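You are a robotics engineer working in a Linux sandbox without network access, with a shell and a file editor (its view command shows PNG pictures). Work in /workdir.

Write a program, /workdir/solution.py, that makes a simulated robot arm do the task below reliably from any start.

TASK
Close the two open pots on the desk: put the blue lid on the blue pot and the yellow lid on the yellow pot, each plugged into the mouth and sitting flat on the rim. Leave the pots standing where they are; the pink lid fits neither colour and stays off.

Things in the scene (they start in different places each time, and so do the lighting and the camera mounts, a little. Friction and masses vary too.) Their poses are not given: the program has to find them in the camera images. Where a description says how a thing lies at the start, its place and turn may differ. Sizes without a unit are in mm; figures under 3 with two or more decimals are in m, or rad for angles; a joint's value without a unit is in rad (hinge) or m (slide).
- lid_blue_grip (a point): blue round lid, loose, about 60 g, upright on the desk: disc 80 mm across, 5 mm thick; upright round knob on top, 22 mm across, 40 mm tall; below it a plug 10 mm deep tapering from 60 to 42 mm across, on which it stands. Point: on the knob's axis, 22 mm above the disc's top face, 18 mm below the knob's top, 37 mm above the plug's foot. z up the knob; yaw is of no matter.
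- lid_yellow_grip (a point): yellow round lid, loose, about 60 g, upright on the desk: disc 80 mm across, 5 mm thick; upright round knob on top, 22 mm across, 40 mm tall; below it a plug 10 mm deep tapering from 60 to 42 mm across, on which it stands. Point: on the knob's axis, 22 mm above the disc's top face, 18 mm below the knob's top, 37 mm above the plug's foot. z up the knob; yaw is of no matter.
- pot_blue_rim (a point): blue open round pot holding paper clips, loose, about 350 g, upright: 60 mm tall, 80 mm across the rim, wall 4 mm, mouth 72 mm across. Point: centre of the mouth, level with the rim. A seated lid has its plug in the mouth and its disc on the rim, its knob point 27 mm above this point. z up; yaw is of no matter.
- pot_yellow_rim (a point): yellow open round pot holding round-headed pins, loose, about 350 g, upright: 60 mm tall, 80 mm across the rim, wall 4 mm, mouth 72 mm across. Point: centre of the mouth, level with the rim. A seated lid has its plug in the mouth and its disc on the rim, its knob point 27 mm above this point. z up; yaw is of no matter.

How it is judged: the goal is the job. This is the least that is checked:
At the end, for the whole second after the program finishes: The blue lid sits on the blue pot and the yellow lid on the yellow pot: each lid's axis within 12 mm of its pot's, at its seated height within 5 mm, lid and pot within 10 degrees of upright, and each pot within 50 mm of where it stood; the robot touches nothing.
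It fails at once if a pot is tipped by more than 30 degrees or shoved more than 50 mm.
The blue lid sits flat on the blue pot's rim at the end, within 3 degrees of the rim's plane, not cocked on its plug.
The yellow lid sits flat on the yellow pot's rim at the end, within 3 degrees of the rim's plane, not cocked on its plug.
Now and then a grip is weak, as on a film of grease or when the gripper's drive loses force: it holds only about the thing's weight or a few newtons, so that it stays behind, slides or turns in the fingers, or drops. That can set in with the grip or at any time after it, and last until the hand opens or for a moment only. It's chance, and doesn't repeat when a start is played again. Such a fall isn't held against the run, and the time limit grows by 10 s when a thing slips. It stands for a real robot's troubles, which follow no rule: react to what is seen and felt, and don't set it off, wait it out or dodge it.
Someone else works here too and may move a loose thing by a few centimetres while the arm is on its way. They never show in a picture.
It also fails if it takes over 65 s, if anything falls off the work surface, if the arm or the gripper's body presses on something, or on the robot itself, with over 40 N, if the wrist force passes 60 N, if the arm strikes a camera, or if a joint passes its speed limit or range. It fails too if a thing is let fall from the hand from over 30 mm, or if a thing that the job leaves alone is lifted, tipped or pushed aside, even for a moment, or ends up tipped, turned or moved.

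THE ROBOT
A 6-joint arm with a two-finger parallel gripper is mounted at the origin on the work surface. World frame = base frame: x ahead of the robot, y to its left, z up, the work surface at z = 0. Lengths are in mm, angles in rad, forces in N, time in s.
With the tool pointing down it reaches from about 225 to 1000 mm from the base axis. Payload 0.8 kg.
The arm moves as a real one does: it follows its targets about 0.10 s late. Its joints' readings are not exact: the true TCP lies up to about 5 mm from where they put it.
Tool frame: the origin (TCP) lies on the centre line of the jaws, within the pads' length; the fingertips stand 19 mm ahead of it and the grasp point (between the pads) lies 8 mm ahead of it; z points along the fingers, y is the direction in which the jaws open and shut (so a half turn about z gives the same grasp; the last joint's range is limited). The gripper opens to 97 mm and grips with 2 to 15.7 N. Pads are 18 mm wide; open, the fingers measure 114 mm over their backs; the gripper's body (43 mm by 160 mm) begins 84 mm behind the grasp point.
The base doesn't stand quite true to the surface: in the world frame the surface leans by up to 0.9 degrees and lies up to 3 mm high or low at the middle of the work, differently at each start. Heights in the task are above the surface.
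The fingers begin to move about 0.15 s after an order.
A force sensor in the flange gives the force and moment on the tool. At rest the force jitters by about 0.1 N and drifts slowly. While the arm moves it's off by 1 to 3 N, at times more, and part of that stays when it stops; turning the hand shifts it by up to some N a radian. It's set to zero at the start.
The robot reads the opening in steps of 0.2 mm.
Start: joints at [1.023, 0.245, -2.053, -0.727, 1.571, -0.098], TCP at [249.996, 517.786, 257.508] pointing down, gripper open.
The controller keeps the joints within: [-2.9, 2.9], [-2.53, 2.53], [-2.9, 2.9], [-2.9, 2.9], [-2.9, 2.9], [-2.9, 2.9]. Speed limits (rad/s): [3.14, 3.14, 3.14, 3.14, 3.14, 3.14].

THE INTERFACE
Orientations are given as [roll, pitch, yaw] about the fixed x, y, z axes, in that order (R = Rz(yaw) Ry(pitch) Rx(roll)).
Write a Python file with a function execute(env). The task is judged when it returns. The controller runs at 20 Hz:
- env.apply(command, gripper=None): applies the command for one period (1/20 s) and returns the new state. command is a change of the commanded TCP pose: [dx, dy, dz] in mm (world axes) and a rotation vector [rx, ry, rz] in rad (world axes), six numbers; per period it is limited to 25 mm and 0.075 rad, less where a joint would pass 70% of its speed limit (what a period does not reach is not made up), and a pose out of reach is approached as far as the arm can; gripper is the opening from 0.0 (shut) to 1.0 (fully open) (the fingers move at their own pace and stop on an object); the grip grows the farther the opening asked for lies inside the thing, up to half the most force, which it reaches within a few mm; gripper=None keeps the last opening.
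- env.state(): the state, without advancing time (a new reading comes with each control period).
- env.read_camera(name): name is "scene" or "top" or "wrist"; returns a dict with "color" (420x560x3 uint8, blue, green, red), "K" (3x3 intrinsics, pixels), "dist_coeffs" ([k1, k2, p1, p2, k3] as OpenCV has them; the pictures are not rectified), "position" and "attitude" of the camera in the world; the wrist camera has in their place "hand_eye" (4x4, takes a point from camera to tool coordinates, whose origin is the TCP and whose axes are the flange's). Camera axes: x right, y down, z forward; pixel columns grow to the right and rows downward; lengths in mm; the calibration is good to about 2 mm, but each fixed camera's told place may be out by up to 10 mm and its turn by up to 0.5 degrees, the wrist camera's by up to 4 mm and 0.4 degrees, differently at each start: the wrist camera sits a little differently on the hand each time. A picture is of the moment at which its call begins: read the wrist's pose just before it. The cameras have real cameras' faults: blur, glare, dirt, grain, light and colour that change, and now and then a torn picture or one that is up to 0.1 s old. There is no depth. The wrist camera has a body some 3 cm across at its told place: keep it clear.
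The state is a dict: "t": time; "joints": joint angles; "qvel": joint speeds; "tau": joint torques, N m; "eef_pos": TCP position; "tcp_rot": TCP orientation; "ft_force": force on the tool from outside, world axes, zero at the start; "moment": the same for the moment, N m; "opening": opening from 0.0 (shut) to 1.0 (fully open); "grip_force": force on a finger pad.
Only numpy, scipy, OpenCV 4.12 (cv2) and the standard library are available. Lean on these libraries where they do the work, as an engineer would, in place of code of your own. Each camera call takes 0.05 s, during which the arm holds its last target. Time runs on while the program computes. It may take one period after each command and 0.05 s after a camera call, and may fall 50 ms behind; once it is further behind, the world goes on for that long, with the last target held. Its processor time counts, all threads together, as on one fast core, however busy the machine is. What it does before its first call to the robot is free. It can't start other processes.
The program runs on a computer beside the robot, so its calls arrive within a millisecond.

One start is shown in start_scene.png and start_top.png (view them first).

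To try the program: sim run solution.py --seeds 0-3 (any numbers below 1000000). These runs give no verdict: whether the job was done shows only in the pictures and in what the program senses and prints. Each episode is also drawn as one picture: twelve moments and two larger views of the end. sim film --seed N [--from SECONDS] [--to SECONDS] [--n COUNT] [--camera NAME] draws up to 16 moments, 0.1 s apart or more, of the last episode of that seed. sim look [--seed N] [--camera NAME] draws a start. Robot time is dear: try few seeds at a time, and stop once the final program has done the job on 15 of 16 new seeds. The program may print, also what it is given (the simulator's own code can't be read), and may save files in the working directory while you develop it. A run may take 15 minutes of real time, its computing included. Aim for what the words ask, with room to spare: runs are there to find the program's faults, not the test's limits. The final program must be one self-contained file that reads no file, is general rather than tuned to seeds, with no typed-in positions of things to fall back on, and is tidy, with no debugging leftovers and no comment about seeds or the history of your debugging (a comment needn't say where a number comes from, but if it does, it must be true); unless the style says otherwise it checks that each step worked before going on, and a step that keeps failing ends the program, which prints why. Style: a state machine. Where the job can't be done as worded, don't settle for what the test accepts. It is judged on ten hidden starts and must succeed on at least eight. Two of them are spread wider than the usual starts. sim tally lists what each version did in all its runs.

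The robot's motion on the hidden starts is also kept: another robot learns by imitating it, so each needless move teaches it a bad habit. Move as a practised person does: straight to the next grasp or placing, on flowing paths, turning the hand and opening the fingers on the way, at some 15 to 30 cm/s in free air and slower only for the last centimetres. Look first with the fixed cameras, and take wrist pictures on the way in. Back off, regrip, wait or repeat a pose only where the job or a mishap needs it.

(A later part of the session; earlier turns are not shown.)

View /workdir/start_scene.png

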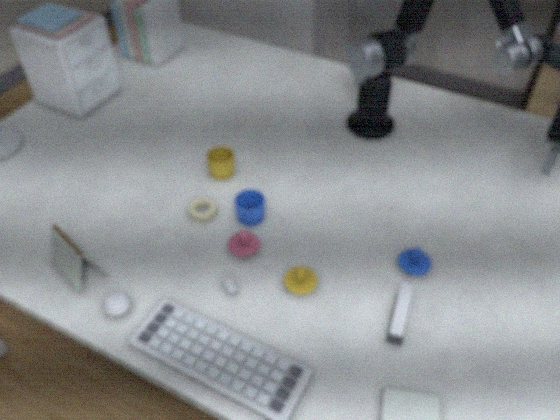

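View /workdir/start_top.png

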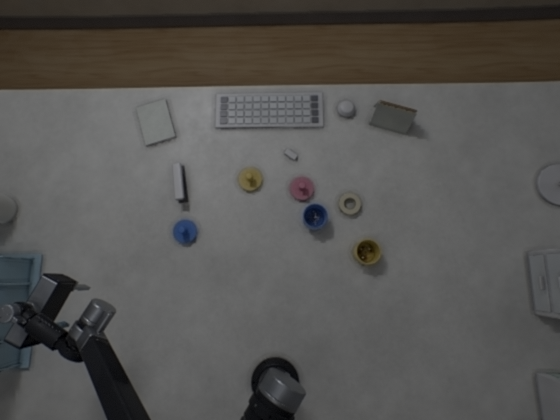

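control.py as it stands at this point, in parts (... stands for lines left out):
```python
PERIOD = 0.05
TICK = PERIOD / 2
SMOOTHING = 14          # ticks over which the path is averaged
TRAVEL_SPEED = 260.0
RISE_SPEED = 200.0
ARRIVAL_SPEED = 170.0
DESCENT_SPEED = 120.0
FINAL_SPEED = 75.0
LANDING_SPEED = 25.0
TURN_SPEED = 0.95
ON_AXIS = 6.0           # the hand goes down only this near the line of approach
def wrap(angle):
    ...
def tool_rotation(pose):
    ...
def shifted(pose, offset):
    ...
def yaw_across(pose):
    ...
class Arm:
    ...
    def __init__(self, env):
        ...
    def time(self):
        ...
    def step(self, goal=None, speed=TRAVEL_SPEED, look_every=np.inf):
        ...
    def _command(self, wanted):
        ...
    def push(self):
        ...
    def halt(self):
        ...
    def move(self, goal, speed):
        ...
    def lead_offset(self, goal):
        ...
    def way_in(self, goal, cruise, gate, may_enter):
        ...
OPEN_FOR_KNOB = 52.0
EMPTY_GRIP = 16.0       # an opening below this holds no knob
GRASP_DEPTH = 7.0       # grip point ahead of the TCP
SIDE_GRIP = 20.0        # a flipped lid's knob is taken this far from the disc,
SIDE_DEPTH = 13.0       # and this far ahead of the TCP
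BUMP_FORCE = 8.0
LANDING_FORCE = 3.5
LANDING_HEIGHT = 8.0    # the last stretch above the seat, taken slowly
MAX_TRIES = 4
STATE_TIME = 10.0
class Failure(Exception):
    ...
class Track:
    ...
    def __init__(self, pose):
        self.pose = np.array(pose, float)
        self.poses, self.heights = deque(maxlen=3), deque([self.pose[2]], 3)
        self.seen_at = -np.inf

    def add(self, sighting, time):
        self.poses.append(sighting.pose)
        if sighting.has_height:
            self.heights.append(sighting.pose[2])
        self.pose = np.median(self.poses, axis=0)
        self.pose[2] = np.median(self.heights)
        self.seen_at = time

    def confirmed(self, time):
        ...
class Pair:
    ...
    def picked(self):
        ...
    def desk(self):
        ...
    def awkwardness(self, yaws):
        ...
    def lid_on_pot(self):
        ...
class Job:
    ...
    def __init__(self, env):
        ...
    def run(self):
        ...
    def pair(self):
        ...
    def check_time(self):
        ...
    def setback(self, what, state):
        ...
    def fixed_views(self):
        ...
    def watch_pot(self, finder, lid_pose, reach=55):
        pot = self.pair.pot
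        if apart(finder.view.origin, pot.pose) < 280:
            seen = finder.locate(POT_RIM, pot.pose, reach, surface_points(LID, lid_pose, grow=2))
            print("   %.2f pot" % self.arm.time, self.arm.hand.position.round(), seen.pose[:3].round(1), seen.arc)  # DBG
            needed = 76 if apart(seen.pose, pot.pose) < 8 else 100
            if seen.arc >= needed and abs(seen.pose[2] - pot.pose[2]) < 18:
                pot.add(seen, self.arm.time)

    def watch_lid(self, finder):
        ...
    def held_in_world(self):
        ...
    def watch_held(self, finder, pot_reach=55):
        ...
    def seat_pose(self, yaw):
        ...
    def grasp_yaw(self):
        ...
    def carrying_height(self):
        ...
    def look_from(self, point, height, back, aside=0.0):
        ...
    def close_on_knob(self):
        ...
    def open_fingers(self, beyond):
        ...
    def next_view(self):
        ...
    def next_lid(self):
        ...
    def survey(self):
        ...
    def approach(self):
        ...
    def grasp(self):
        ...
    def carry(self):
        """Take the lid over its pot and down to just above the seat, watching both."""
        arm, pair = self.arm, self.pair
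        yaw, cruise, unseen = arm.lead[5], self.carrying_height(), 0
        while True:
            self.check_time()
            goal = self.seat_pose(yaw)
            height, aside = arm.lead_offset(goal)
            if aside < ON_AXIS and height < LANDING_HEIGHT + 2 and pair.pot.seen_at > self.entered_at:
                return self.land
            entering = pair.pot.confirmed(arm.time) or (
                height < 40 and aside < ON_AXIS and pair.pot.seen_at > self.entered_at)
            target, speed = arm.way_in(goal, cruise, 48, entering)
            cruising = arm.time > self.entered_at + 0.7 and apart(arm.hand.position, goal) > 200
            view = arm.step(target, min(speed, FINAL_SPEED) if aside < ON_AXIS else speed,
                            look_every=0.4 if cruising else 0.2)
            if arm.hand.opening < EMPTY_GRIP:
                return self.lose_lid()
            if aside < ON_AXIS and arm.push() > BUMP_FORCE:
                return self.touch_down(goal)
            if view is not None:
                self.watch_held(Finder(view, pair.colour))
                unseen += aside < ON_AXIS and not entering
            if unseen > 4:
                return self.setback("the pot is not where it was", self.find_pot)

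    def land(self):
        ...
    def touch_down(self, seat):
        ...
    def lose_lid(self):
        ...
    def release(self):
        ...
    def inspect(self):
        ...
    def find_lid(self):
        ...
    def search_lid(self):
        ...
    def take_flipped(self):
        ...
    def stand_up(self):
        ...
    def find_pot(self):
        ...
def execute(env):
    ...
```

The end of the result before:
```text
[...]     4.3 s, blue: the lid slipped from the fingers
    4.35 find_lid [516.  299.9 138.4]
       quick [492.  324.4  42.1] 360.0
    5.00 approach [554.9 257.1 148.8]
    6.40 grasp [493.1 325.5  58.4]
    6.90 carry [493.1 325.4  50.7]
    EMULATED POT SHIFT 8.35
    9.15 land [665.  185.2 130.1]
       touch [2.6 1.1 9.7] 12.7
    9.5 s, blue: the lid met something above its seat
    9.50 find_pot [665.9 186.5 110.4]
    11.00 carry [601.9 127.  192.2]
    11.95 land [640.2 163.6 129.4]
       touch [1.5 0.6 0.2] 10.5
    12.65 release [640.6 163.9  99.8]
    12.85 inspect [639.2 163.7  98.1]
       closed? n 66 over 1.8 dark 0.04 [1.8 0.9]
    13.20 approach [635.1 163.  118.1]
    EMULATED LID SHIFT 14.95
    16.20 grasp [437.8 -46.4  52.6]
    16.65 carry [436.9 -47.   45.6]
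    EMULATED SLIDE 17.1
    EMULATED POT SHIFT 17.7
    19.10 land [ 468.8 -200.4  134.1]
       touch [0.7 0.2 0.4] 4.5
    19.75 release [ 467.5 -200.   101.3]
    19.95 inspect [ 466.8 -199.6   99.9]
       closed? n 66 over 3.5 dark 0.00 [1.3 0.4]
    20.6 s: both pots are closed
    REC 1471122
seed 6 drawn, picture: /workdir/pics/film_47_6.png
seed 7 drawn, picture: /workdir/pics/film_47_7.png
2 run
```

```bash
cd /workdir; python3 - <<'E'
s=open('control.py').read()
s=s.replace('''            needed = 76 if apart(seen.pose, pot.pose) < 8 else 100
            if seen.arc >= needed and abs(seen.pose[2] - pot.pose[2]) < 18:
                pot.add(seen, self.arm.time)
''','''            in_place = apart(seen.pose, pot.pose) < 8
            should_show = apart(lid_pose, pot.pose) < 70 and lid_pose[2] > pot.pose[2] + SEATED + 33
            if seen.arc >= (76 if in_place else 100) and abs(seen.pose[2] - pot.pose[2]) < 18:
                pot.add(seen, self.arm.time)
            elif should_show and not (in_place and seen.arc >= 45):
                pot.misses += 1
''')
s=s.replace('''        self.seen_at = -np.inf

    def add(''','''        self.seen_at = -np.inf
        self.misses = 0         # pictures since then that should have shown it

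    def add(''').replace("        self.seen_at = time\n","        self.seen_at, self.misses = time, 0\n")
s=s.replace('''            if unseen > 4:
                return self.setback("the pot is not''','''            if unseen > 4 or pair.pot.misses > 1:
                return self.setback("the pot is not''')
open('control.py','w').write(s)
E
cat vision.py control.py | grep -v '# DBG' > solution.py; cat -n solution.py | sed -n '1,330p'
```

```bash
cd /workdir; sleep 1; cat -n solution.py | sed -n '331,900p'
```

```text
     1	"""Put the blue and the yellow lid on their pots.
     2	
     3	The fixed cameras give the rough layout.  On the way in, the wrist camera fits the known
     4	shapes to their coloured outlines; the flange force tells when a lid has landed.
     5	Lengths are in mm, angles in rad, forces in N, times in s.
     6	"""
     7	from collections import Counter, deque
     8	from dataclasses import dataclass, field
     9	from itertools import permutations, product
    10	
    11	import cv2
    12	import numpy as np
    13	from scipy.optimize import least_squares
    14	from scipy.spatial.transform import Rotation
    15	
    16	cv2.setNumThreads(1)
    17	
    18	COLOURS = ("blue", "yellow")
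    19	UP = np.array([0.0, 0.0, 1.0])
    20	FLIP = np.diag([1.0, -1.0, -1.0])     # between tool axes and the same axes with z up
    21	SPOKES = np.array([[np.cos(a), np.sin(a), 0.0] for a in np.radians(np.arange(0, 360, 4))])
    22	
    23	# Shapes are stacks of cylinders (radius, bottom, top) about a reference point:
    24	# the grip point of a lid, the centre of a pot's mouth.
    25	LID = ((40.0, -27.0, -22.0), (11.0, -22.0, 18.0))
    26	POT = ((40.0, -60.0, 0.0),)
    27	RADIUS = 40.0
    28	MOUTH_RADIUS = 36.0
    29	LID_HEIGHT = 37.0       # grip point above the plug's foot
    30	POT_HEIGHT = 60.0
    31	SEATED = 27.0           # grip point of a seated lid above the rim
    32	KNOB_TOP = 18.0         # above the grip point
    33	KNOB_WIDTH = 22.0
    34	PLUG_PLAY = 6.0         # to each side, between the plug's root and the mouth
    35	
    36	FULL_OPENING = 97.0
    37	FINGERTIP = 19.0        # ahead of the TCP
    38	
    39	
    40	# ---------------------------------------------------------------- perception
    41	
    42	def tilted(tilt):
    43	    """Rotation matrix of a tilt, given as a horizontal rotation vector."""
    44	    return cv2.Rodrigues(np.array([tilt[0], tilt[1], 0.0]))[0]
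    45	
    46	
    47	def tilt_of(axis):
    48	    """The tilt that takes the vertical to a unit vector."""
    49	    return Rotation.align_vectors([axis], [UP])[0].as_rotvec()[:2]
    50	
    51	
    52	def surface_points(shape, pose, grow=0.0):
    53	    """For each cylinder of a shape at pose (x, y, z, tilt), points around its two ends."""
    54	    return [np.vstack([SPOKES[::3] * (r + grow) + UP * z for z in (low, high)]) @ tilted(pose[3:]).T
    55	            + pose[:3] for r, low, high in shape]
    56	
    57	
    58	def upright(point):
    59	    return np.r_[point, 0.0, 0.0]
    60	
    61	
    62	def on_axis(pose, height):
    63	    """The point at a height along a pose's own axis."""
    64	    return pose[:3] + tilted(pose[3:5]) @ UP * height
    65	
    66	
    67	def apart(a, b):
    68	    """Horizontal distance."""
    69	    return np.linalg.norm(a[:2] - b[:2])
    70	
    71	
    72	class View:
    73	    """One picture and the pose of the camera that took it."""
    74	
    75	    def __init__(self, shot, hand=None):
    76	        self.K, self.dist = np.asarray(shot["K"]), np.asarray(shot["dist_coeffs"])
    77	        if hand is None:
    78	            self.R = Rotation.from_euler("xyz", shot["attitude"]).as_matrix()
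    79	            self.origin = np.asarray(shot["position"])
    80	        else:
    81	            hand_eye = np.asarray(shot["hand_eye"])
    82	            self.R = hand.R @ hand_eye[:3, :3]
    83	            self.origin = hand.R @ hand_eye[:3, 3] + hand.position
    84	        self.hand = hand
    85	        image = cv2.GaussianBlur(shot["color"], (0, 0), 0.8).astype(np.float32)
    86	        self.size = image.shape[:2]
    87	        # The desk fills most of the picture and is taken as neutral grey.
    88	        sample = image[self.size[0] // 5:-self.size[0] // 5:6, ::6].reshape(-1, 3) + 1
    89	        cast = np.median(sample / sample.mean(axis=1, keepdims=True), axis=0)
    90	        self.blue, self.green, self.red = cv2.split(image / cast)
    91	
    92	    def colour_maps(self, colour):
    93	        """How much of a colour each pixel has: as a ratio, which shade leaves alone, and
    94	        as a difference, which is linear across a blurred edge."""
    95	        if colour == "blue":
    96	            amount = np.minimum(self.blue - self.red, 2 * (self.blue - self.green))
    97	            return amount / (self.blue + 8), amount
    98	        weaker = np.minimum(self.red, self.green)
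    99	        return (weaker - self.blue) / (weaker + 8), weaker - self.blue
   100	
   101	    def grey(self):
   102	        return (self.blue + self.green + self.red) / 3
   103	
   104	    def project(self, points):
   105	        local = (np.reshape(points, (-1, 3)) - self.origin) @ self.R
   106	        local[:, 2] = np.maximum(local[:, 2], 1.0)
   107	        local[:, :2] = np.clip(local[:, :2] / local[:, 2:], -2, 2) * local[:, 2:]
   108	        return cv2.projectPoints(local, np.zeros(3), np.zeros(3), self.K, self.dist)[0][:, 0]
   109	
   110	    def rays(self, pixels):
   111	        flat = cv2.undistortPoints(np.reshape(pixels, (-1, 1, 2)).astype(float), self.K, self.dist)
   112	        return np.c_[flat[:, 0], np.ones(len(flat))] @ self.R.T
   113	
   114	    def at_height(self, rays, z):
   115	        return self.origin + rays * ((z - self.origin[2]) / rays[:, 2])[:, None]
   116	
   117	    def silhouette(self, bodies):
   118	        """Mask of convex bodies, each given by points on it."""
   119	        mask = np.zeros(self.size, np.uint8)
   120	        for points in bodies:
   121	            hull = cv2.convexHull(np.round(self.project(points) * 8).astype(np.int32))
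   122	            cv2.fillConvexPoly(mask, hull, 1, shift=3)
   123	        return mask
   124	
   125	
   126	def round_spots(top, colour, count):
   127	    """The lid-sized spots of a colour that stand out most in the top picture, within the
   128	    arm's reach, each as (contrast, ray, brightness of its middle against the desk)."""
   129	    ratio = np.clip(top.colour_maps(colour)[0], 0, 0.5)
   130	    radius = RADIUS * top.K[0, 0] / top.origin[2]
   131	    span = int(1.5 * radius)
   132	    distance = np.hypot(*np.mgrid[-span:span + 1, -span:span + 1]) / radius
   133	    core, disc, ring = (m.astype(np.float32) / m.sum() for m in (
   134	        distance < 0.7, distance < 1, (distance > 1.15) & (distance < 1.5)))
   135	    contrast = cv2.filter2D(ratio, -1, disc - ring)
   136	    grey = np.maximum(top.blue, top.red)
   137	    spots = []
   138	    for _ in range(40):
   139	        _, peak, _, (u, v) = cv2.minMaxLoc(contrast)
   140	        if len(spots) == count or peak < 0.03:
   141	            break
   142	        cv2.circle(contrast, (u, v), int(1.6 * radius), 0, -1)
   143	        ray = top.rays([u, v])
   144	        x, y, _ = top.at_height(ray, 0.0)[0]
   145	        if x > 0 and 200 < np.hypot(x, y) < 1000:
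   146	            patch = cv2.getRectSubPix(grey, core.shape, (u, v))
   147	            spots.append((peak, ray, (patch * core).sum() / (patch * ring).sum()))
   148	    return spots
   149	
   150	
   151	def likeness(view, ratio, shape, point, slack=7):
   152	    """How well, and how strongly coloured, a shape shows near a point in a fixed view."""
   153	    mask = view.silhouette(surface_points(shape, upright(point)))
   154	    x, y, w, h = cv2.boundingRect(mask)
   155	    if w == 0:
   156	        return 0.0, 0.0
   157	    centre, size = (x + w // 2, y + h // 2), (w // 2 * 2 + 11, h // 2 * 2 + 11)
   158	    template = cv2.GaussianBlur(cv2.getRectSubPix(mask.astype(np.float32), size, centre), (0, 0), 1.5)
   159	    patch = cv2.getRectSubPix(ratio, (size[0] + 2 * slack, size[1] + 2 * slack), centre)
   160	    match = cv2.matchTemplate(patch, template, cv2.TM_CCOEFF_NORMED).max()
   161	    strength = cv2.matchTemplate(patch, template, cv2.TM_CCORR).max() / template.sum()
   162	    return float(match), float(strength)
   163	
   164	
   165	def find_pair(top, scene, colour):
   166	    """Grip point of the lid and rim point of the pot of one colour, or None.
   167	
   168	    The top view gives the places.  Which is which shows in the scene view's silhouettes
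   169	    and in the pot's dark inside."""
   170	    ratio = np.clip(scene.colour_maps(colour)[0], 0, 0.5)
   171	    options = []
   172	    for contrast, ray, brightness in round_spots(top, colour, 4):
   173	        lid = top.at_height(ray, LID_HEIGHT + LID[0][2])[0] - UP * LID[0][2]
   174	        pot = top.at_height(ray, 0.75 * POT_HEIGHT)[0] + UP * 0.25 * POT_HEIGHT
   175	        as_lid, as_pot = likeness(scene, ratio, LID, lid), likeness(scene, ratio, POT, pot)
   176	        strength = contrast + max(as_lid[1], as_pot[1])
   177	        options.append((lid, pot, as_lid[0], as_pot[0] - 0.5 * brightness, strength))
   178	    pairs = [(a[2] + b[3] + 2 * (a[4] + b[4]), a[0], b[1])
   179	             for a, b in permutations(options, 2) if min(a[4], b[4]) > 0.3]
   180	    return max(pairs, key=lambda pair: pair[0])[1:] if pairs else None
   181	
   182	
   183	def hand_bodies(hand, grow=4.0):
   184	    """Boxes around the fingers and the gripper's body, as corner points in the world."""
   185	    half = hand.opening / 2
   186	    boxes = [((-21.5, 21.5), (-80, 80), (-85, -76))]
   187	    for side in (-1, 1):
   188	        boxes.append(((-9 - grow, 9 + grow), (side * (half - grow), side * (half + 8.5 + grow)),
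   189	                      (-76, FINGERTIP + grow / 2)))
   190	    return [np.array(list(product(*box))) @ hand.R.T + hand.position for box in boxes]
   191	
   192	
   193	def ring_kernel(edges):
   194	    """Template for the slope (x and y) of a plane's colour around concentric edges, each
   195	    given as (radius, +1 where the colour rises outwards or -1 where it falls)."""
   196	    y, x = np.mgrid[-45:46, -45:46]
   197	    r = np.hypot(x, y) + 1e-9
   198	    radial = sum(sign * np.exp(-0.5 * ((r - radius) / 1.2) ** 2) for radius, sign in edges)
   199	    return np.dstack([radial * x / r, radial * y / r]).astype(np.float32)
   200	
   201	
   202	@dataclass(frozen=True)
   203	class Circle:
   204	    """The round edge by which a thing is found: its heights above the thing's reference
   205	    point, and its template."""
   206	    low: float
   207	    high: float
   208	    kernel: np.ndarray
   209	
   210	
   211	LID_EDGE = Circle(-24.0, -22.0, ring_kernel([(RADIUS, -1)]))
   212	POT_RIM = Circle(0.0, 0.0, ring_kernel([(RADIUS, -1), (MOUTH_RADIUS, 1)]))
   213	
   214	# How far each number of a pose (x, y, z, tilt) is expected to move in a fit; zero fixes it.
   215	SAME_HEIGHT = (10, 10, 0, 0, 0)
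   216	ANY_PLACE = (10, 10, 8, 0, 0)
   217	ANY_POSE = (10, 10, 8, 0.12, 0.12)
   218	WIDE_ARC = 200          # degrees of a circle that give its size, and so its height
   219	MAX_LEAN = np.radians(42)       # of a lid that is taken by its knob from above
   220	FLIPPED_LEAN = np.arctan2(KNOB_TOP - LID[0][2], RADIUS - KNOB_WIDTH / 2)   # resting on knob and edge
   221	
   222	
   223	@dataclass
   224	class Sighting:
   225	    pose: np.ndarray        # x, y, z, tilt
   226	    arc: float              # degrees of the round edge that the picture bears out
   227	    has_height: bool = True
   228	
   229	
   230	class Finder:
   231	    """Finds the round edges of one colour in a wrist view."""
   232	
   233	    def __init__(self, view, colour):
   234	        self.view = view
   235	        ratio, amount = view.colour_maps(colour)
   236	        self.amount = np.maximum(amount, 0)
   237	        self.coloured = cv2.dilate((ratio > 0.15).astype(np.uint8), np.ones((9, 9)))
   238	        self.hand_mask = view.silhouette(hand_bodies(view.hand))
   239	
   240	    def usable(self, hidden_by):
   241	        return self.coloured & (1 - (self.hand_mask | self.view.silhouette(hidden_by)))
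   242	
   243	    def search(self, circle, pose, reach, usable):
   244	        """Slide a pose within its own plane to where the circle matches best."""
   245	        view, half, R = self.view, int(reach) + 45, tilted(pose[3:])
   246	        corner = pose[:3] + R @ [-half, -half, (circle.low + circle.high) / 2]
   247	        plane_to_camera = view.R.T @ np.c_[R[:, 0], R[:, 1], corner - view.origin]
   248	        maps = cv2.initUndistortRectifyMap(view.K, view.dist, np.linalg.inv(plane_to_camera),
   249	                                           np.eye(3), (2 * half + 1,) * 2, cv2.CV_32FC1)
   250	        plane = cv2.remap(self.amount, *maps, cv2.INTER_LINEAR, borderMode=cv2.BORDER_REPLICATE)
   251	        slope = np.dstack([cv2.Sobel(plane, -1, 1, 0), cv2.Sobel(plane, -1, 0, 1)]) / 8
   252	        slope *= (cv2.remap(usable, *maps, cv2.INTER_NEAREST)
   253	                  / (np.linalg.norm(slope, axis=2) + 5))[..., None]
   254	        _, score, _, (x, y) = cv2.minMaxLoc(cv2.matchTemplate(slope, circle.kernel, cv2.TM_CCORR))
   255	        return np.r_[pose[:3] + R @ [x - int(reach), y - int(reach), 0], pose[3:]], score
   256	
   257	    def spokes(self, pose, height, radii):
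   258	        """Pixels along spokes about a pose's axis: one row per spoke, one column per radius."""
   259	        points = SPOKES[:, None] * np.asarray(radii)[:, None] + UP * height
   260	        pixels = self.view.project(points @ tilted(pose[3:]).T + pose[:3])
   261	        return pixels.reshape(len(SPOKES), -1, 2).astype(np.float32)
   262	
   263	    def edge_rays(self, circle, pose, window, usable):
   264	        """Rays to where the colour falls fastest along spokes across a circle."""
   265	        radii = RADIUS + np.arange(-window, window + 0.1, 0.5)
   266	        lines = self.spokes(pose, (circle.low + circle.high) / 2, radii)
   267	        profile = cv2.remap(self.amount, lines, None, cv2.INTER_LINEAR)
   268	        fall = -np.diff(profile, axis=1) / (radii[1] - radii[0])
   269	        peak, steepest = fall.argmax(axis=1), fall.max(axis=1)
   270	        seen = cv2.remap(usable, lines, None, cv2.INTER_NEAREST)[np.arange(len(peak)), peak] > 0
   271	        good = seen & (peak > 0) & (peak < fall.shape[1] - 1) & (steepest > 0.06 * profile.max(axis=1) + 1)
   272	        if np.count_nonzero(good) < 12:
   273	            return None
   274	        near_peak = np.abs(np.arange(fall.shape[1]) - peak[:, None]) <= 3
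   275	        weight = (np.maximum(fall - 0.6 * steepest[:, None], 0) * near_peak)[good]
   276	        middles = (lines[good, 1:] + lines[good, :-1]) / 2
   277	        return self.view.rays((middles * weight[..., None]).sum(axis=1) / weight.sum(axis=1)[:, None])
   278	
   279	    def gaps(self, circle, pose, rays):
   280	        """How far outside a circle's silhouette each ray passes."""
   281	        R = tilted(pose[3:])
   282	        origin, rays = (self.view.origin - pose[:3]) @ R, rays @ R
   283	        slope = rays[:, :2] / rays[:, 2:]
   284	        return np.minimum(*(np.linalg.norm(origin[:2] + slope * (z - origin[2]), axis=1)
   285	                            for z in (circle.low, circle.high))) - RADIUS
   286	
   287	    def fit(self, circle, pose, spread, usable, windows=(5.0, 3.0)):
   288	        """Refine a pose on the edge points within ever narrower windows of the circle."""
   289	        basis = np.diag(spread)[np.asarray(spread) > 0]
   290	        change = np.zeros(len(basis))
   291	        for window in windows:
   292	            rays = self.edge_rays(circle, pose + change @ basis, window, usable)
   293	            if rays is None:
   294	                return Sighting(pose, 0.0)
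   295	            change = least_squares(lambda c: np.r_[self.gaps(circle, pose + c @ basis, rays), c], change,
   296	                                   loss="cauchy", f_scale=window / 6, max_nfev=8, ftol=1e-3).x
   297	        pose = pose + change @ basis
   298	        return Sighting(pose, 360 * np.count_nonzero(np.abs(self.gaps(circle, pose, rays)) < 0.9) / len(SPOKES))
   299	
   300	    def locate(self, circle, pose, reach, hidden_by):
   301	        """Find a circle within reach of a pose, at that pose's tilt.  Its height is measured
   302	        too where enough of it shows."""
   303	        usable = self.usable(hidden_by)
   304	        pose, _ = self.search(circle, pose, reach, usable)
   305	        sighting = self.fit(circle, pose, ANY_PLACE, usable)
   306	        if sighting.arc < WIDE_ARC:
   307	            sighting = self.fit(circle, pose, SAME_HEIGHT, usable, windows=(3.0,))
   308	            sighting.has_height = False
   309	        return sighting
   310	
   311	    def held_lid(self, pose):
   312	        """Find the lid in the fingers, where it may have slid down or turned from a pose."""
   313	        usable = self.usable(())
   314	        tries = [self.search(LID_EDGE, pose - upright(UP * slide), 15, usable) for slide in (0, 9, 18)]
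   315	        return self.fit(LID_EDGE, max(tries, key=lambda t: t[1])[0], ANY_POSE, usable)
   316	
   317	    def lid_guesses(self, point, rim):
   318	        """Likely poses, at any height and lean, of a lid near a point and perhaps on the pot
   319	        whose rim is given."""
   320	        usable = self.usable(())
   321	        cv2.polylines(usable, [self.spokes(rim, 0, [RADIUS]).round().astype(np.int32)], True, 0, 5)
   322	        leans = np.vstack([[0, 0], 0.4 * SPOKES[::15, :2]])
   323	        planes = [np.r_[point + UP * rise, tilt] for rise, tilt in product((0, 25, 50), leans)]
   324	        planes += [np.r_[point + UP * 8, tilt] for tilt in FLIPPED_LEAN * SPOKES[::6, :2]]
   325	        tries = [self.search(LID_EDGE, plane, 110, usable) for plane in planes]
   326	        return [pose for pose, _ in sorted(tries, key=lambda t: -t[1])[:10]]
   327	
   328	    def is_closed(self, rim):
   329	        """Whether a lid covers the mouth and nowhere juts out over the rim by more than its
   330	        plug's play.  Within that play the plug is free and the disc lies flat."""
```

```text
   331	        usable, seat = self.usable(()), rim + upright(UP * SEATED)
   332	        rays = self.edge_rays(LID_EDGE, seat, 20.0, usable)
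   333	        if rays is None or len(rays) < len(SPOKES) / 2:
   334	            return False
   335	        on_foot = np.abs(self.gaps(POT_RIM, rim - upright(UP * POT_HEIGHT), rays)) < 1.5
   336	        gaps = np.where(on_foot, 0, self.gaps(LID_EDGE, seat, rays))
   337	        return np.quantile(gaps, 0.9) < PLUG_PLAY - 0.5 and self.hollowness(rim) < 0.5
   338	
   339	    def hollowness(self, rim):
   340	        """The share of a circle that is darker inside than on its edge, as an open pot is."""
   341	        lines = self.spokes(rim, 0, [MOUTH_RADIUS - 7, MOUTH_RADIUS + 1.5])
   342	        inside, edge = cv2.remap(self.view.grey(), lines, None, cv2.INTER_LINEAR).T
   343	        clear = cv2.remap(self.hand_mask, lines, None, cv2.INTER_NEAREST).max(axis=1) == 0
   344	        return np.count_nonzero((inside < 0.85 * edge) & clear) / max(np.count_nonzero(clear), 1)
   345	
   346	
   347	def fallen_disc(finders, point, rim):
   348	    """Pose of a lid that lies near a point, taking its disc's upper side for the knob's, or None.
   349	    In one view two leans give the same outline, so the pose must fit views from two sides."""
   350	    first, second = ((finder, finder.usable(())) for finder in finders)
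   351	    found = []
   352	    for (one, one_usable), (other, other_usable) in ((first, second), (second, first)):
   353	        for guess in one.lid_guesses(point, rim):
   354	            a = one.fit(LID_EDGE, guess, ANY_POSE, one_usable, windows=(7.0, 5.0, 3.0))
   355	            if a.arc < 150:
   356	                continue
   357	            b = other.fit(LID_EDGE, a.pose, ANY_POSE, other_usable)
   358	            pose, difference = (a.pose + b.pose) / 2, a.pose - b.pose
   359	            disc = np.r_[on_axis(pose, LID_EDGE.high), pose[3:]]
   360	            mismatch = np.linalg.norm(difference[:3]) + RADIUS * np.linalg.norm(difference[3:])
   361	            is_pot = apart(disc, rim) < 25 and min(f.hollowness(disc) for f in finders) > 0.5
   362	            if a.arc + b.arc >= 360 and mismatch < 12 and apart(disc, rim) > 2.5 and not is_pot:
   363	                found.append((a.arc + b.arc - 8 * mismatch, pose))
   364	    return max(found, key=lambda f: f[0])[1] if found else None
   365	
   366	
   367	def is_flipped(finders, pose):
   368	    """Whether the disc at a pose leans as a lid on its knob does, with a knob below it."""
   369	    knob_end = on_axis(pose, LID[0][1] - 33)
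   370	    return abs(np.linalg.norm(pose[3:]) - FLIPPED_LEAN) < np.radians(9) and all(
   371	        cv2.getRectSubPix(f.coloured, (1, 1), tuple(f.view.project(knob_end)[0])).all() for f in finders)
   372	
   373	
   374	@dataclass
   375	class Hand:
   376	    """The measured pose of the tool and its opening."""
   377	    position: np.ndarray
   378	    R: np.ndarray
   379	    opening: float
   380	
   381	    @classmethod
   382	    def of(cls, state):
   383	        return cls(np.array(state["eef_pos"]), Rotation.from_euler("xyz", state["tcp_rot"]).as_matrix(),
   384	                   state["opening"] * FULL_OPENING)
   385	
   386	
   387	# -------------------------------------------------------------------- motion
   388	
   389	PERIOD = 0.05
   390	TICK = PERIOD / 2
   391	SMOOTHING = 14          # ticks over which the path is averaged
   392	TRAVEL_SPEED = 260.0
   393	RISE_SPEED = 200.0
   394	ARRIVAL_SPEED = 170.0
   395	DESCENT_SPEED = 120.0
   396	FINAL_SPEED = 75.0
   397	LANDING_SPEED = 25.0
   398	TURN_SPEED = 0.95
   399	ON_AXIS = 6.0           # the hand goes down only this near the line of approach
   400	
   401	
   402	def wrap(angle):
   403	    return (angle + np.pi) % (2 * np.pi) - np.pi
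   404	
   405	
   406	def tool_rotation(pose):
   407	    """Orientation of the tool at pose (x, y, z, tilt, yaw): pointing down, turned, tilted."""
   408	    return tilted(pose[3:5]) @ Rotation.from_euler("xyz", [np.pi, 0, pose[5]]).as_matrix()
   409	
   410	
   411	def shifted(pose, offset):
   412	    return np.r_[pose[:3] + offset, pose[3:]]
   413	
   414	
   415	def yaw_across(pose):
   416	    """The yaw, of the two, with the camera outwards that sets the jaws across a pose's lean."""
   417	    outwards = np.arctan2(pose[1], pose[0])
   418	    return outwards + wrap(2 * (np.arctan2(-pose[3], pose[4]) - outwards)) / 2
   419	
   420	
   421	class Arm:
   422	    """Steers a leading pose along straight lines and commands its running mean, which rounds
   423	    the corners and eases every start and stop."""
   424	
   425	    def __init__(self, env):
   426	        self.env = env
   427	        self.state = env.state()
   428	        self.hand = Hand.of(self.state)
   429	        self.command = np.r_[self.hand.position, 0.0, 0.0, self.state["tcp_rot"][2]]
   430	        self.command_rotation = self.hand.R
   431	        self.lead = self.command
   432	        self.trail = deque([self.lead] * SMOOTHING, SMOOTHING)
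   433	        self.forces = deque([self.state["ft_force"][2]] * 10, 10)
   434	        self.opening = FULL_OPENING
   435	        self.pictured_at = -np.inf
   436	        self.ticks_owed = 0
   437	
   438	    @property
   439	    def time(self):
   440	        return self.state["t"]
   441	
   442	    def step(self, goal=None, speed=TRAVEL_SPEED, look_every=np.inf):
   443	        """Lead towards a goal for one period.  Returns a wrist view if one is due, else None.
   444	
   445	        A picture takes a period without a command: the commands before and after it each
   446	        cover half of that period's way."""
   447	        picture = self.time + PERIOD - self.pictured_at > look_every - TICK
   448	        for _ in range(2 + self.ticks_owed + picture):
   449	            if goal is not None:
   450	                way = goal - self.lead
   451	                duration = max(np.linalg.norm(way[:3]) / speed, np.linalg.norm(way[3:]) / TURN_SPEED)
   452	                self.lead = self.lead + way * TICK / max(duration, TICK)
   453	            self.trail.append(self.lead)
   454	        self.ticks_owed = int(picture)
   455	        self._command(np.mean(self.trail, axis=0))
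   456	        if not picture:
   457	            return None
   458	        self.pictured_at = self.time
   459	        return View(self.env.read_camera("wrist"), self.hand)
   460	
   461	    def _command(self, wanted):
   462	        move = wanted[:3] - self.command[:3]
   463	        move *= min(1.0, 24.0 / (np.linalg.norm(move) + 1e-9))
   464	        turn = Rotation.from_matrix(tool_rotation(wanted) @ self.command_rotation.T).as_rotvec()
   465	        turn *= min(1.0, 0.074 / (np.linalg.norm(turn) + 1e-9))
   466	        self.command = np.r_[self.command[:3] + move, wanted[3:]]
   467	        self.command_rotation = Rotation.from_rotvec(turn).as_matrix() @ self.command_rotation
   468	        self.state = self.env.apply(np.r_[move, turn], self.opening / FULL_OPENING)
   469	        self.hand = Hand.of(self.state)
   470	        self.forces.append(self.state["ft_force"][2])
   471	
   472	    def push(self):
   473	        """The upward force on the tool beyond what the sensor has been showing lately."""
   474	        return self.forces[-1] - np.median(self.forces)
   475	
   476	    def halt(self):
   477	        """Give up the rest of a descent and stay at the height reached."""
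   478	        self.lead = np.r_[self.command[:2], self.hand.position[2] + 1.0, self.command[3:]]
   479	        self.trail.extend([self.lead] * SMOOTHING)
   480	
   481	    def move(self, goal, speed):
   482	        while np.linalg.norm(goal - self.command) > 0.1:
   483	            self.step(goal, speed)
   484	
   485	    def lead_offset(self, goal):
   486	        """How far the lead is above a goal, and how far beside it, by the goal's tool axis."""
   487	        axis, offset = tilted(goal[3:5]) @ UP, self.lead[:3] - goal[:3]
   488	        return offset @ axis, np.linalg.norm(np.cross(offset, axis))
   489	
   490	    def way_in(self, goal, cruise, gate, may_enter):
   491	        """The next (target, speed) on the way to a goal that is entered from above: up, across
   492	        at the cruising height, down a slant to the gate, and from there along the tool's axis.
   493	        Both heights count from the goal."""
   494	        axis = tilted(goal[3:5]) @ UP
   495	        height, aside = self.lead_offset(goal)
   496	        turned = np.linalg.norm(goal[3:] - self.lead[3:]) < 0.15
   497	        if aside < ON_AXIS and turned and may_enter:
   498	            speed = DESCENT_SPEED if height > 35 else FINAL_SPEED
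   499	            return shifted(goal, axis * max(height - 10, 0)), speed
   500	        target = shifted(goal, axis * (cruise if aside > 35 else gate))
   501	        if self.lead[2] < target[2] - 15:
   502	            return shifted(self.lead, UP * (target[2] - self.lead[2])), RISE_SPEED
   503	        return target, TRAVEL_SPEED if aside > 60 else ARRIVAL_SPEED
   504	
   505	
   506	# ----------------------------------------------------------------------- job
   507	
   508	OPEN_FOR_KNOB = 52.0
   509	EMPTY_GRIP = 16.0       # an opening below this holds no knob
   510	GRASP_DEPTH = 7.0       # grip point ahead of the TCP
   511	SIDE_GRIP = 20.0        # a flipped lid's knob is taken this far from the disc,
   512	SIDE_DEPTH = 13.0       # and this far ahead of the TCP
   513	BUMP_FORCE = 8.0
   514	LANDING_FORCE = 3.5
   515	LANDING_HEIGHT = 8.0    # the last stretch above the seat, taken slowly
   516	MAX_TRIES = 4
   517	STATE_TIME = 10.0
   518	
   519	
   520	class Failure(Exception):
   521	    """A step that keeps failing."""
   522	
   523	
   524	class Track:
   525	    """Pose of a thing: the median of its last three sightings, so that one late or torn
   526	    picture does not count and a thing that was moved is followed."""
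   527	
   528	    def __init__(self, pose):
   529	        self.pose = np.array(pose, float)
   530	        self.poses, self.heights = deque(maxlen=3), deque([self.pose[2]], 3)
   531	        self.seen_at = -np.inf
   532	        self.misses = 0         # pictures since then that should have shown it
   533	
   534	    def add(self, sighting, time):
   535	        self.poses.append(sighting.pose)
   536	        if sighting.has_height:
   537	            self.heights.append(sighting.pose[2])
   538	        self.pose = np.median(self.poses, axis=0)
   539	        self.pose[2] = np.median(self.heights)
   540	        self.seen_at, self.misses = time, 0
   541	
   542	    def confirmed(self, time):
   543	        """Whether two sightings agree, and the last is recent."""
   544	        return time - self.seen_at < 0.5 and sum(apart(p, self.pose) < 4 for p in self.poses) >= 2
   545	
   546	
   547	@dataclass
   548	class Pair:
   549	    colour: str
   550	    lid: Track
   551	    pot: Track
   552	    origin: np.ndarray = None   # where the lid was first picked up
   553	    closed: bool = False
   554	    setbacks: Counter = field(default_factory=Counter)
   555	
   556	    @property
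   557	    def picked(self):
   558	        return self.origin is not None
   559	
   560	    @property
   561	    def desk(self):
   562	        """Height of the desk, as the wrist camera found it under the lid."""
   563	        return self.origin[2] - LID_HEIGHT if self.picked else 0.0
   564	
   565	    def awkwardness(self, yaws):
   566	        """How far each yaw is from keeping the camera on the outer side of the hand, and from
   567	        not trailing on the way to the pot, where the lid would block its view."""
   568	        (x, y), (dx, dy) = (self.pot.pose + self.lid.pose)[:2], (self.pot.pose - self.lid.pose)[:2]
   569	        inward = np.abs(yaws - np.arctan2(y, x)) - np.radians(60)
   570	        trailing = np.abs(wrap(yaws - np.arctan2(dy, dx))) - np.radians(125)
   571	        return 2 * np.maximum(inward, 0) + np.maximum(trailing, 0)
   572	
   573	    def lid_on_pot(self):
   574	        return apart(self.lid.pose, self.pot.pose) < 70
   575	
   576	
   577	class Job:
   578	    """The state machine.  Each state is a method that returns the next one, or None at the end.
   579	
   580	    survey -> approach -> grasp -> carry -> land -> release -> inspect -> approach (next lid)
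   581	    A lid that is missed, lost or left askew leads to find_lid and, if need be, search_lid;
   582	    a pot that is not where it was leads to find_pot.
   583	    """
   584	
   585	    def __init__(self, env):
   586	        self.env, self.arm = env, Arm(env)
   587	        self.pairs = []
   588	        self.held = None        # the lid in the fingers: a Track in the level tool's frame
   589	        self.grasp_pose = None
   590	        self.entered_at = 0.0
   591	
   592	    def run(self):
   593	        state = self.survey
   594	        while state is not None:
   595	            self.entered_at = self.arm.time
   596	            state = state()
   597	
   598	    # ---- helpers
   599	
   600	    @property
   601	    def pair(self):
   602	        return next(pair for pair in self.pairs if not pair.closed)
   603	
   604	    def check_time(self):
   605	        if self.arm.time - self.entered_at > STATE_TIME:
   606	            raise Failure(f"{self.pair.colour}: the hand does not get to where it is sent")
   607	
   608	    def setback(self, what, state):
   609	        """Note a step that went wrong and go to the state that deals with it."""
   610	        pair = self.pair
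   611	        pair.setbacks[what] += 1
   612	        print(f"{self.arm.time:.1f} s, {pair.colour}: {what}")
   613	        if pair.setbacks[what] >= MAX_TRIES:
   614	            raise Failure(f"{pair.colour}: {what}, {MAX_TRIES} times")
   615	        return state
   616	
   617	    def fixed_views(self):
   618	        return [View(self.env.read_camera(name)) for name in ("top", "scene")]
   619	
   620	    def watch_pot(self, finder, lid_pose, reach=55):
   621	        pot = self.pair.pot
   622	        if apart(finder.view.origin, pot.pose) < 280:
   623	            seen = finder.locate(POT_RIM, pot.pose, reach, surface_points(LID, lid_pose, grow=2))
   624	            in_place = apart(seen.pose, pot.pose) < 8
   625	            should_show = apart(lid_pose, pot.pose) < 70 and lid_pose[2] > pot.pose[2] + SEATED + 33
   626	            if seen.arc >= (76 if in_place else 100) and abs(seen.pose[2] - pot.pose[2]) < 18:
   627	                pot.add(seen, self.arm.time)
   628	            elif should_show and not (in_place and seen.arc >= 45):
   629	                pot.misses += 1
   630	
   631	    def watch_lid(self, finder):
   632	        """Follow the lid.  One that lies on its pot is only refined, lest the rim pass for it."""
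   633	        lid, pot = self.pair.lid, self.pair.pot
   634	        if self.pair.lid_on_pot():
   635	            seen = finder.locate(LID_EDGE, lid.pose, 3, ())
< truncated lines 306-310 >
... 130 and abs(seen.pose[2] - lid.pose[2]) < 18:
   641	            lid.add(seen, self.arm.time)
   642	
   643	    def held_in_world(self):
   644	        hand, held = self.arm.hand, self.held.pose
   645	        frame = hand.R @ FLIP
   646	        return np.r_[hand.position + frame @ held[:3], tilt_of(frame @ tilted(held[3:]) @ UP)]
   647	
   648	    def watch_held(self, finder, pot_reach=55):
   649	        """Follow the lid in the fingers, and the pot while the lid is seen to be there.  In front
   650	        of the pot, whose colour the lid shares, only a clear sighting of a clear slip counts."""
   651	        hand, expected = self.arm.hand, self.held_in_world()
   652	        seen = finder.held_lid(expected)
   653	        view, frame = finder.view, hand.R @ FLIP
   654	        overlap = (view.silhouette(surface_points(LID, expected, grow=5))
   655	                   & view.silhouette(surface_points(POT, self.pair.pot.pose, grow=5))).any()
   656	        slipped = np.linalg.norm(seen.pose[:3] - expected[:3]) > 4
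   657	        pose = np.r_[(seen.pose[:3] - hand.position) @ frame, tilt_of(tilted(seen.pose[3:]) @ UP @ frame)]
   658	        if (seen.arc >= 230 and slipped) if overlap else seen.arc >= 160:
   659	            self.held.add(Sighting(pose, seen.arc), self.arm.time)
   660	        if seen.arc >= 130 and seen.pose[2] > hand.position[2] - FINGERTIP - KNOB_TOP:
   661	            self.watch_pot(finder, seen.pose if slipped else expected, pot_reach)
   662	
   663	    def seat_pose(self, yaw):
   664	        """The tool pose at which the held lid sits level in its pot."""
   665	        held = self.held.pose
   666	        pitch = held[4] if abs(held[4]) > np.radians(6) else 0.0    # it can turn only about the jaws' line
   667	        pose = np.r_[np.zeros(3), pitch * np.sin(yaw), -pitch * np.cos(yaw), yaw]
   668	        return shifted(pose, self.pair.pot.pose[:3] + UP * SEATED - tool_rotation(pose) @ FLIP @ held[:3])
   669	
   670	    def grasp_yaw(self):
   671	        """The yaw for the next grasp: with the jaws across a leaning lid's lean, or else one near
   672	        the present yaw that also suits the lids still to come."""
   673	        lid, present = self.pair.lid.pose, self.arm.lead[5]
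   674	        if np.linalg.norm(lid[3:]) > np.radians(12):
   675	            return yaw_across(lid)
   676	        if self.pair.picked:
   677	            return present
   678	        yaws = np.radians(np.arange(-120, 121))
   679	        cost = np.abs(yaws - present)
   680	        for pair in self.pairs:
   681	            if not pair.closed:
   682	                cost += (4 if pair is self.pair else 1.5) * pair.awkwardness(yaws)
   683	        return yaws[np.argmin(cost)]
   684	
   685	    def carrying_height(self):
   686	        """Height above the seat that clears all open pots, and any closed one near the way."""
   687	        start, way = self.pair.lid.pose[:2], (self.pair.pot.pose - self.pair.lid.pose)[:2]
   688	        for other in self.pairs:
   689	            along = np.clip((other.pot.pose[:2] - start) @ way / (way @ way + 1e-9), 0, 1)
   690	            if other.closed and apart(other.pot.pose, start + along * way) < 110:
   691	                return 88.0
   692	        return 52.0
   693	
   694	    def look_from(self, point, height, back, aside=0.0):
   695	        """Bring the level tool to a height over a point, backed off so that it hides less of it."""
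   696	        arm, yaw = self.arm, self.arm.lead[5]
   697	        goal = np.r_[point[:2], self.pair.desk + height, 0, 0, yaw]
   698	        goal = shifted(goal, tool_rotation(goal) @ [-back, aside, 0])
   699	        while arm.lead[2] < self.pair.desk + 160:
   700	            arm.step(shifted(arm.lead, UP * 10), RISE_SPEED)
   701	        arm.move(goal, ARRIVAL_SPEED)
   702	
   703	    def close_on_knob(self):
   704	        """Close while the hand comes to rest.  Returns whether the fingers stand on a knob."""
   705	        arm, start = self.arm, self.arm.time
   706	        arm.opening = 0.0
   707	        while arm.time < start + 1.5 and arm.hand.opening > EMPTY_GRIP:
   708	            before = arm.hand.opening
   709	            arm.step(self.grasp_pose, FINAL_SPEED)
   710	            if abs(arm.hand.opening - KNOB_WIDTH) < 4 and abs(arm.hand.opening - before) < 0.5:
   711	                return True
   712	        return False
   713	
   714	    def open_fingers(self, beyond):
   715	        self.arm.opening = OPEN_FOR_KNOB
   716	        while self.arm.hand.opening < beyond:
   717	            self.check_time()
   718	            self.arm.step()
   719	
   720	    def next_view(self):
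   721	        """A wrist picture, taken once the hand has caught up with its command."""
   722	        for _ in range(2):
   723	            self.arm.step()
   724	        return Finder(self.arm.step(look_every=0.0), self.pair.colour)
   725	
   726	    def next_lid(self):
   727	        self.pair.closed = True
   728	        if not all(pair.closed for pair in self.pairs):
   729	            return self.approach
   730	        self.arm.move(self.arm.lead, RISE_SPEED)
   731	        print(f"{self.arm.time:.1f} s: both pots are closed")
   732	        return None
   733	
   734	    # ---- states
   735	
   736	    def survey(self):
   737	        """Find the lids and pots with the fixed cameras and choose the shorter order."""
   738	        found = {}
   739	        for _ in range(2 * MAX_TRIES):
   740	            top, scene = self.fixed_views()
   741	            found = {colour: found.get(colour) or find_pair(top, scene, colour) for colour in COLOURS}
   742	            if all(found.values()):
   743	                break
   744	        else:
   745	            raise Failure("the fixed cameras do not show a lid and a pot of each colour")
   746	        pairs = [Pair(colour, Track(upright(lid)), Track(upright(pot))) for colour, (lid, pot) in found.items()]
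   747	        self.pairs = min(permutations(pairs), key=lambda order: (
   748	            apart(self.arm.hand.position, order[0].lid.pose) + apart(order[0].pot.pose, order[1].lid.pose)))
   749	        return self.approach
   750	
   751	    def approach(self):
   752	        """Bring the open fingers around the knob, watching the lid all the way in."""
   753	        arm, pair, lid = self.arm, self.pair, self.pair.lid
   754	        arm.opening, yaw, unseen = OPEN_FOR_KNOB, self.grasp_yaw(), 0
   755	        while True:
   756	            self.check_time()
   757	            goal = np.r_[on_axis(lid.pose, GRASP_DEPTH), lid.pose[3:], yaw]
   758	            height, aside = arm.lead_offset(goal)
   759	            entering = lid.confirmed(arm.time) or (height < 30 and aside < ON_AXIS)
   760	            near = apart(arm.hand.position, goal) < 170
   761	            view = arm.step(*arm.way_in(goal, 100, 55, entering), look_every=0.2 if near else np.inf)
   762	            if view is not None:
   763	                self.watch_lid(Finder(view, pair.colour))
   764	                unseen += aside < ON_AXIS and not entering
   765	            if unseen > 5:
   766	                return self.setback("the lid is not where it was", self.find_lid)
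   767	            if height < 50 and aside < ON_AXIS and arm.push() > BUMP_FORCE:
   768	                arm.halt()
   769	                return self.setback("the fingers met something above the knob", self.find_lid)
   770	            if entering and np.linalg.norm(arm.hand.position - goal[:3]) < 9:
   771	                self.grasp_pose = goal
   772	                return self.grasp
   773	
   774	    def grasp(self):
   775	        arm, pair = self.arm, self.pair
   776	        if not pair.picked:
   777	            pair.origin = pair.lid.pose[:3].copy()
   778	            if len(pair.pot.heights) == 1:      # not measured yet
   779	                pair.pot = Track(upright(np.r_[pair.pot.pose[:2], pair.desk + POT_HEIGHT]))
   780	        if not self.close_on_knob():
   781	            return self.setback("the fingers did not close on the knob", self.find_lid)
   782	        self.held = Track(upright(-UP * GRASP_DEPTH))
   783	        return self.find_pot if pair.lid_on_pot() else self.carry
   784	
   785	    def carry(self):
   786	        """Take the lid over its pot and down to just above the seat, watching both."""
   787	        arm, pair = self.arm, self.pair
   788	        yaw, cruise, unseen = arm.lead[5], self.carrying_height(), 0
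   789	        while True:
   790	            self.check_time()
   791	            goal = self.seat_pose(yaw)
   792	            height, aside = arm.lead_offset(goal)
   793	            if aside < ON_AXIS and height < LANDING_HEIGHT + 2 and pair.pot.seen_at > self.entered_at:
   794	                return self.land
   795	            entering = pair.pot.confirmed(arm.time) or (
   796	                height < 40 and aside < ON_AXIS and pair.pot.seen_at > self.entered_at)
   797	            target, speed = arm.way_in(goal, cruise, 48, entering)
   798	            cruising = arm.time > self.entered_at + 0.7 and apart(arm.hand.position, goal) > 200
   799	            view = arm.step(target, min(speed, FINAL_SPEED) if aside < ON_AXIS else speed,
   800	                            look_every=0.4 if cruising else 0.2)
   801	            if arm.hand.opening < EMPTY_GRIP:
   802	                return self.lose_lid()
   803	            if aside < ON_AXIS and arm.push() > BUMP_FORCE:
   804	                return self.touch_down(goal)
   805	            if view is not None:
   806	                self.watch_held(Finder(view, pair.colour))
   807	                unseen += aside < ON_AXIS and not entering
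   808	            if unseen > 4 or pair.pot.misses > 1:
   809	                return self.setback("the pot is not where it was", self.find_pot)
   810	
   811	    def land(self):
   812	        """Lower the lid slowly until the rim carries it."""
   813	        arm = self.arm
   814	        seat = self.seat_pose(arm.lead[5])
   815	        while arm.hand.position[2] > seat[2] - 14:
   816	            self.check_time()
   817	            arm.step(shifted(seat, UP * max(arm.lead_offset(seat)[0] - 3, -16)), LANDING_SPEED)
   818	            if arm.hand.opening < EMPTY_GRIP:
   819	                return self.lose_lid()
   820	            slow = arm.hand.position[2] < seat[2] + LANDING_HEIGHT
   821	            if arm.push() > (LANDING_FORCE if slow else BUMP_FORCE):
   822	                return self.touch_down(seat)
   823	        arm.halt()
   824	        # In a weak grip the knob slides up unfelt, and only the picture shows that the lid rests.
   825	        seated = shifted(self.pair.pot.pose, UP * SEATED)
   826	        seen = self.next_view().locate(LID_EDGE, seated, 8, ())
   827	        if seen.has_height and abs(seen.pose[2] - seated[2]) < 6:
   828	            return self.release
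   829	        return self.setback("the lid found no rim to rest on", self.find_pot)
   830	
   831	    def touch_down(self, seat):
   832	        """The lid has met something: its seat, unless it is still too high for that."""
   833	        self.arm.halt()
   834	        if self.arm.hand.position[2] - seat[2] > 7:
   835	            return self.setback("the lid met something above its seat", self.find_pot)
   836	        return self.release
   837	
   838	    def lose_lid(self):
   839	        if self.arm.lead[2] < self.arm.hand.position[2] - 5:
   840	            self.arm.halt()
   841	        self.pair.lid = Track(self.held_in_world())
   842	        return self.setback("the lid slipped from the fingers", self.find_lid)
   843	
   844	    def release(self):
   845	        self.pair.lid = Track(self.held_in_world())
   846	        self.open_fingers(beyond=KNOB_WIDTH + 2.5)
   847	        return self.inspect
   848	
   849	    def inspect(self):
   850	        """Rise clear of the knob and, on the way, see that the lid sits on the rim."""
   851	        arm, pair = self.arm, self.pair
   852	        start, looks = arm.hand.position[2], 0
   853	        goal = shifted(arm.lead, tilted(arm.lead[3:5]) @ UP * 70)
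   854	        while looks < 3:
   855	            self.check_time()
   856	            view = arm.step(goal, RISE_SPEED, look_every=0.15 if arm.hand.position[2] > start + 12 else np.inf)
   857	            if view is not None:
   858	                looks += 1
   859	                if Finder(view, pair.colour).is_closed(pair.pot.pose):
   860	                    return self.next_lid()
   861	        return self.setback("the lid does not sit on the rim", self.find_lid)
   862	
   863	    def find_lid(self):
   864	        """Open the fingers and look for the lid below.  Most often it stands on the desk there."""
   865	        arm, pair = self.arm, self.pair
   866	        arm.opening = OPEN_FOR_KNOB
   867	        expected = upright(np.r_[pair.lid.pose[:2], pair.desk + LID_HEIGHT])
   868	        if pair.lid_on_pot():
   869	            return self.search_lid
   870	        goal = shifted(arm.lead, UP * max(pair.desk + 120 - arm.lead[2], 0))
   871	        while arm.hand.opening < OPEN_FOR_KNOB - 10 or np.linalg.norm(arm.command - goal) > 1:
   872	            self.check_time()
   873	            arm.step(goal, RISE_SPEED)
   874	        finder = self.next_view()
   875	        seen = finder.locate(LID_EDGE, expected, 90, surface_points(POT, pair.pot.pose, grow=2))
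   876	        if seen.arc < 220 or abs(seen.pose[2] - expected[2]) > 8:
   877	            return self.search_lid
   878	        pair.lid = Track(seen.pose)
   879	        return self.approach
   880	
   881	    def search_lid(self):
   882	        """Look from two sides for a lid that leans on something or lies on a pot."""
   883	        pair = self.pair
   884	        point, rim = np.r_[pair.lid.pose[:2], pair.desk + LID_HEIGHT], pair.pot.pose
   885	        self.look_from(point, 180, 65)
   886	        finders = [self.next_view()]
   887	        seen = finders[0].locate(POT_RIM, rim, 30, ())
   888	        if seen.arc >= 300 and finders[0].hollowness(seen.pose) > 0.5:
   889	            pair.pot, rim = Track(seen.pose), seen.pose     # open, and perhaps nudged by the fall
   890	        elif pair.picked and finders[0].is_closed(rim):
   891	            return self.next_lid()
   892	        self.look_from(point, 180, 65, -110 * (-1) ** sum(pair.setbacks.values()))
   893	        finders.append(self.next_view())
   894	        pose = fallen_disc(finders, point, rim)
   895	        if pose is not None and pair.picked and is_flipped(finders, pose):
   896	            pair.lid = Track(pose)
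   897	            return self.setback("the lid has flipped onto its knob", self.take_flipped)
   898	        if pose is not None and np.linalg.norm(pose[3:]) < MAX_LEAN:
   899	            pair.lid = Track(pose if np.linalg.norm(pose[3:]) > np.radians(6) else upright(pose[:3]))
   900	            return self.approach
```

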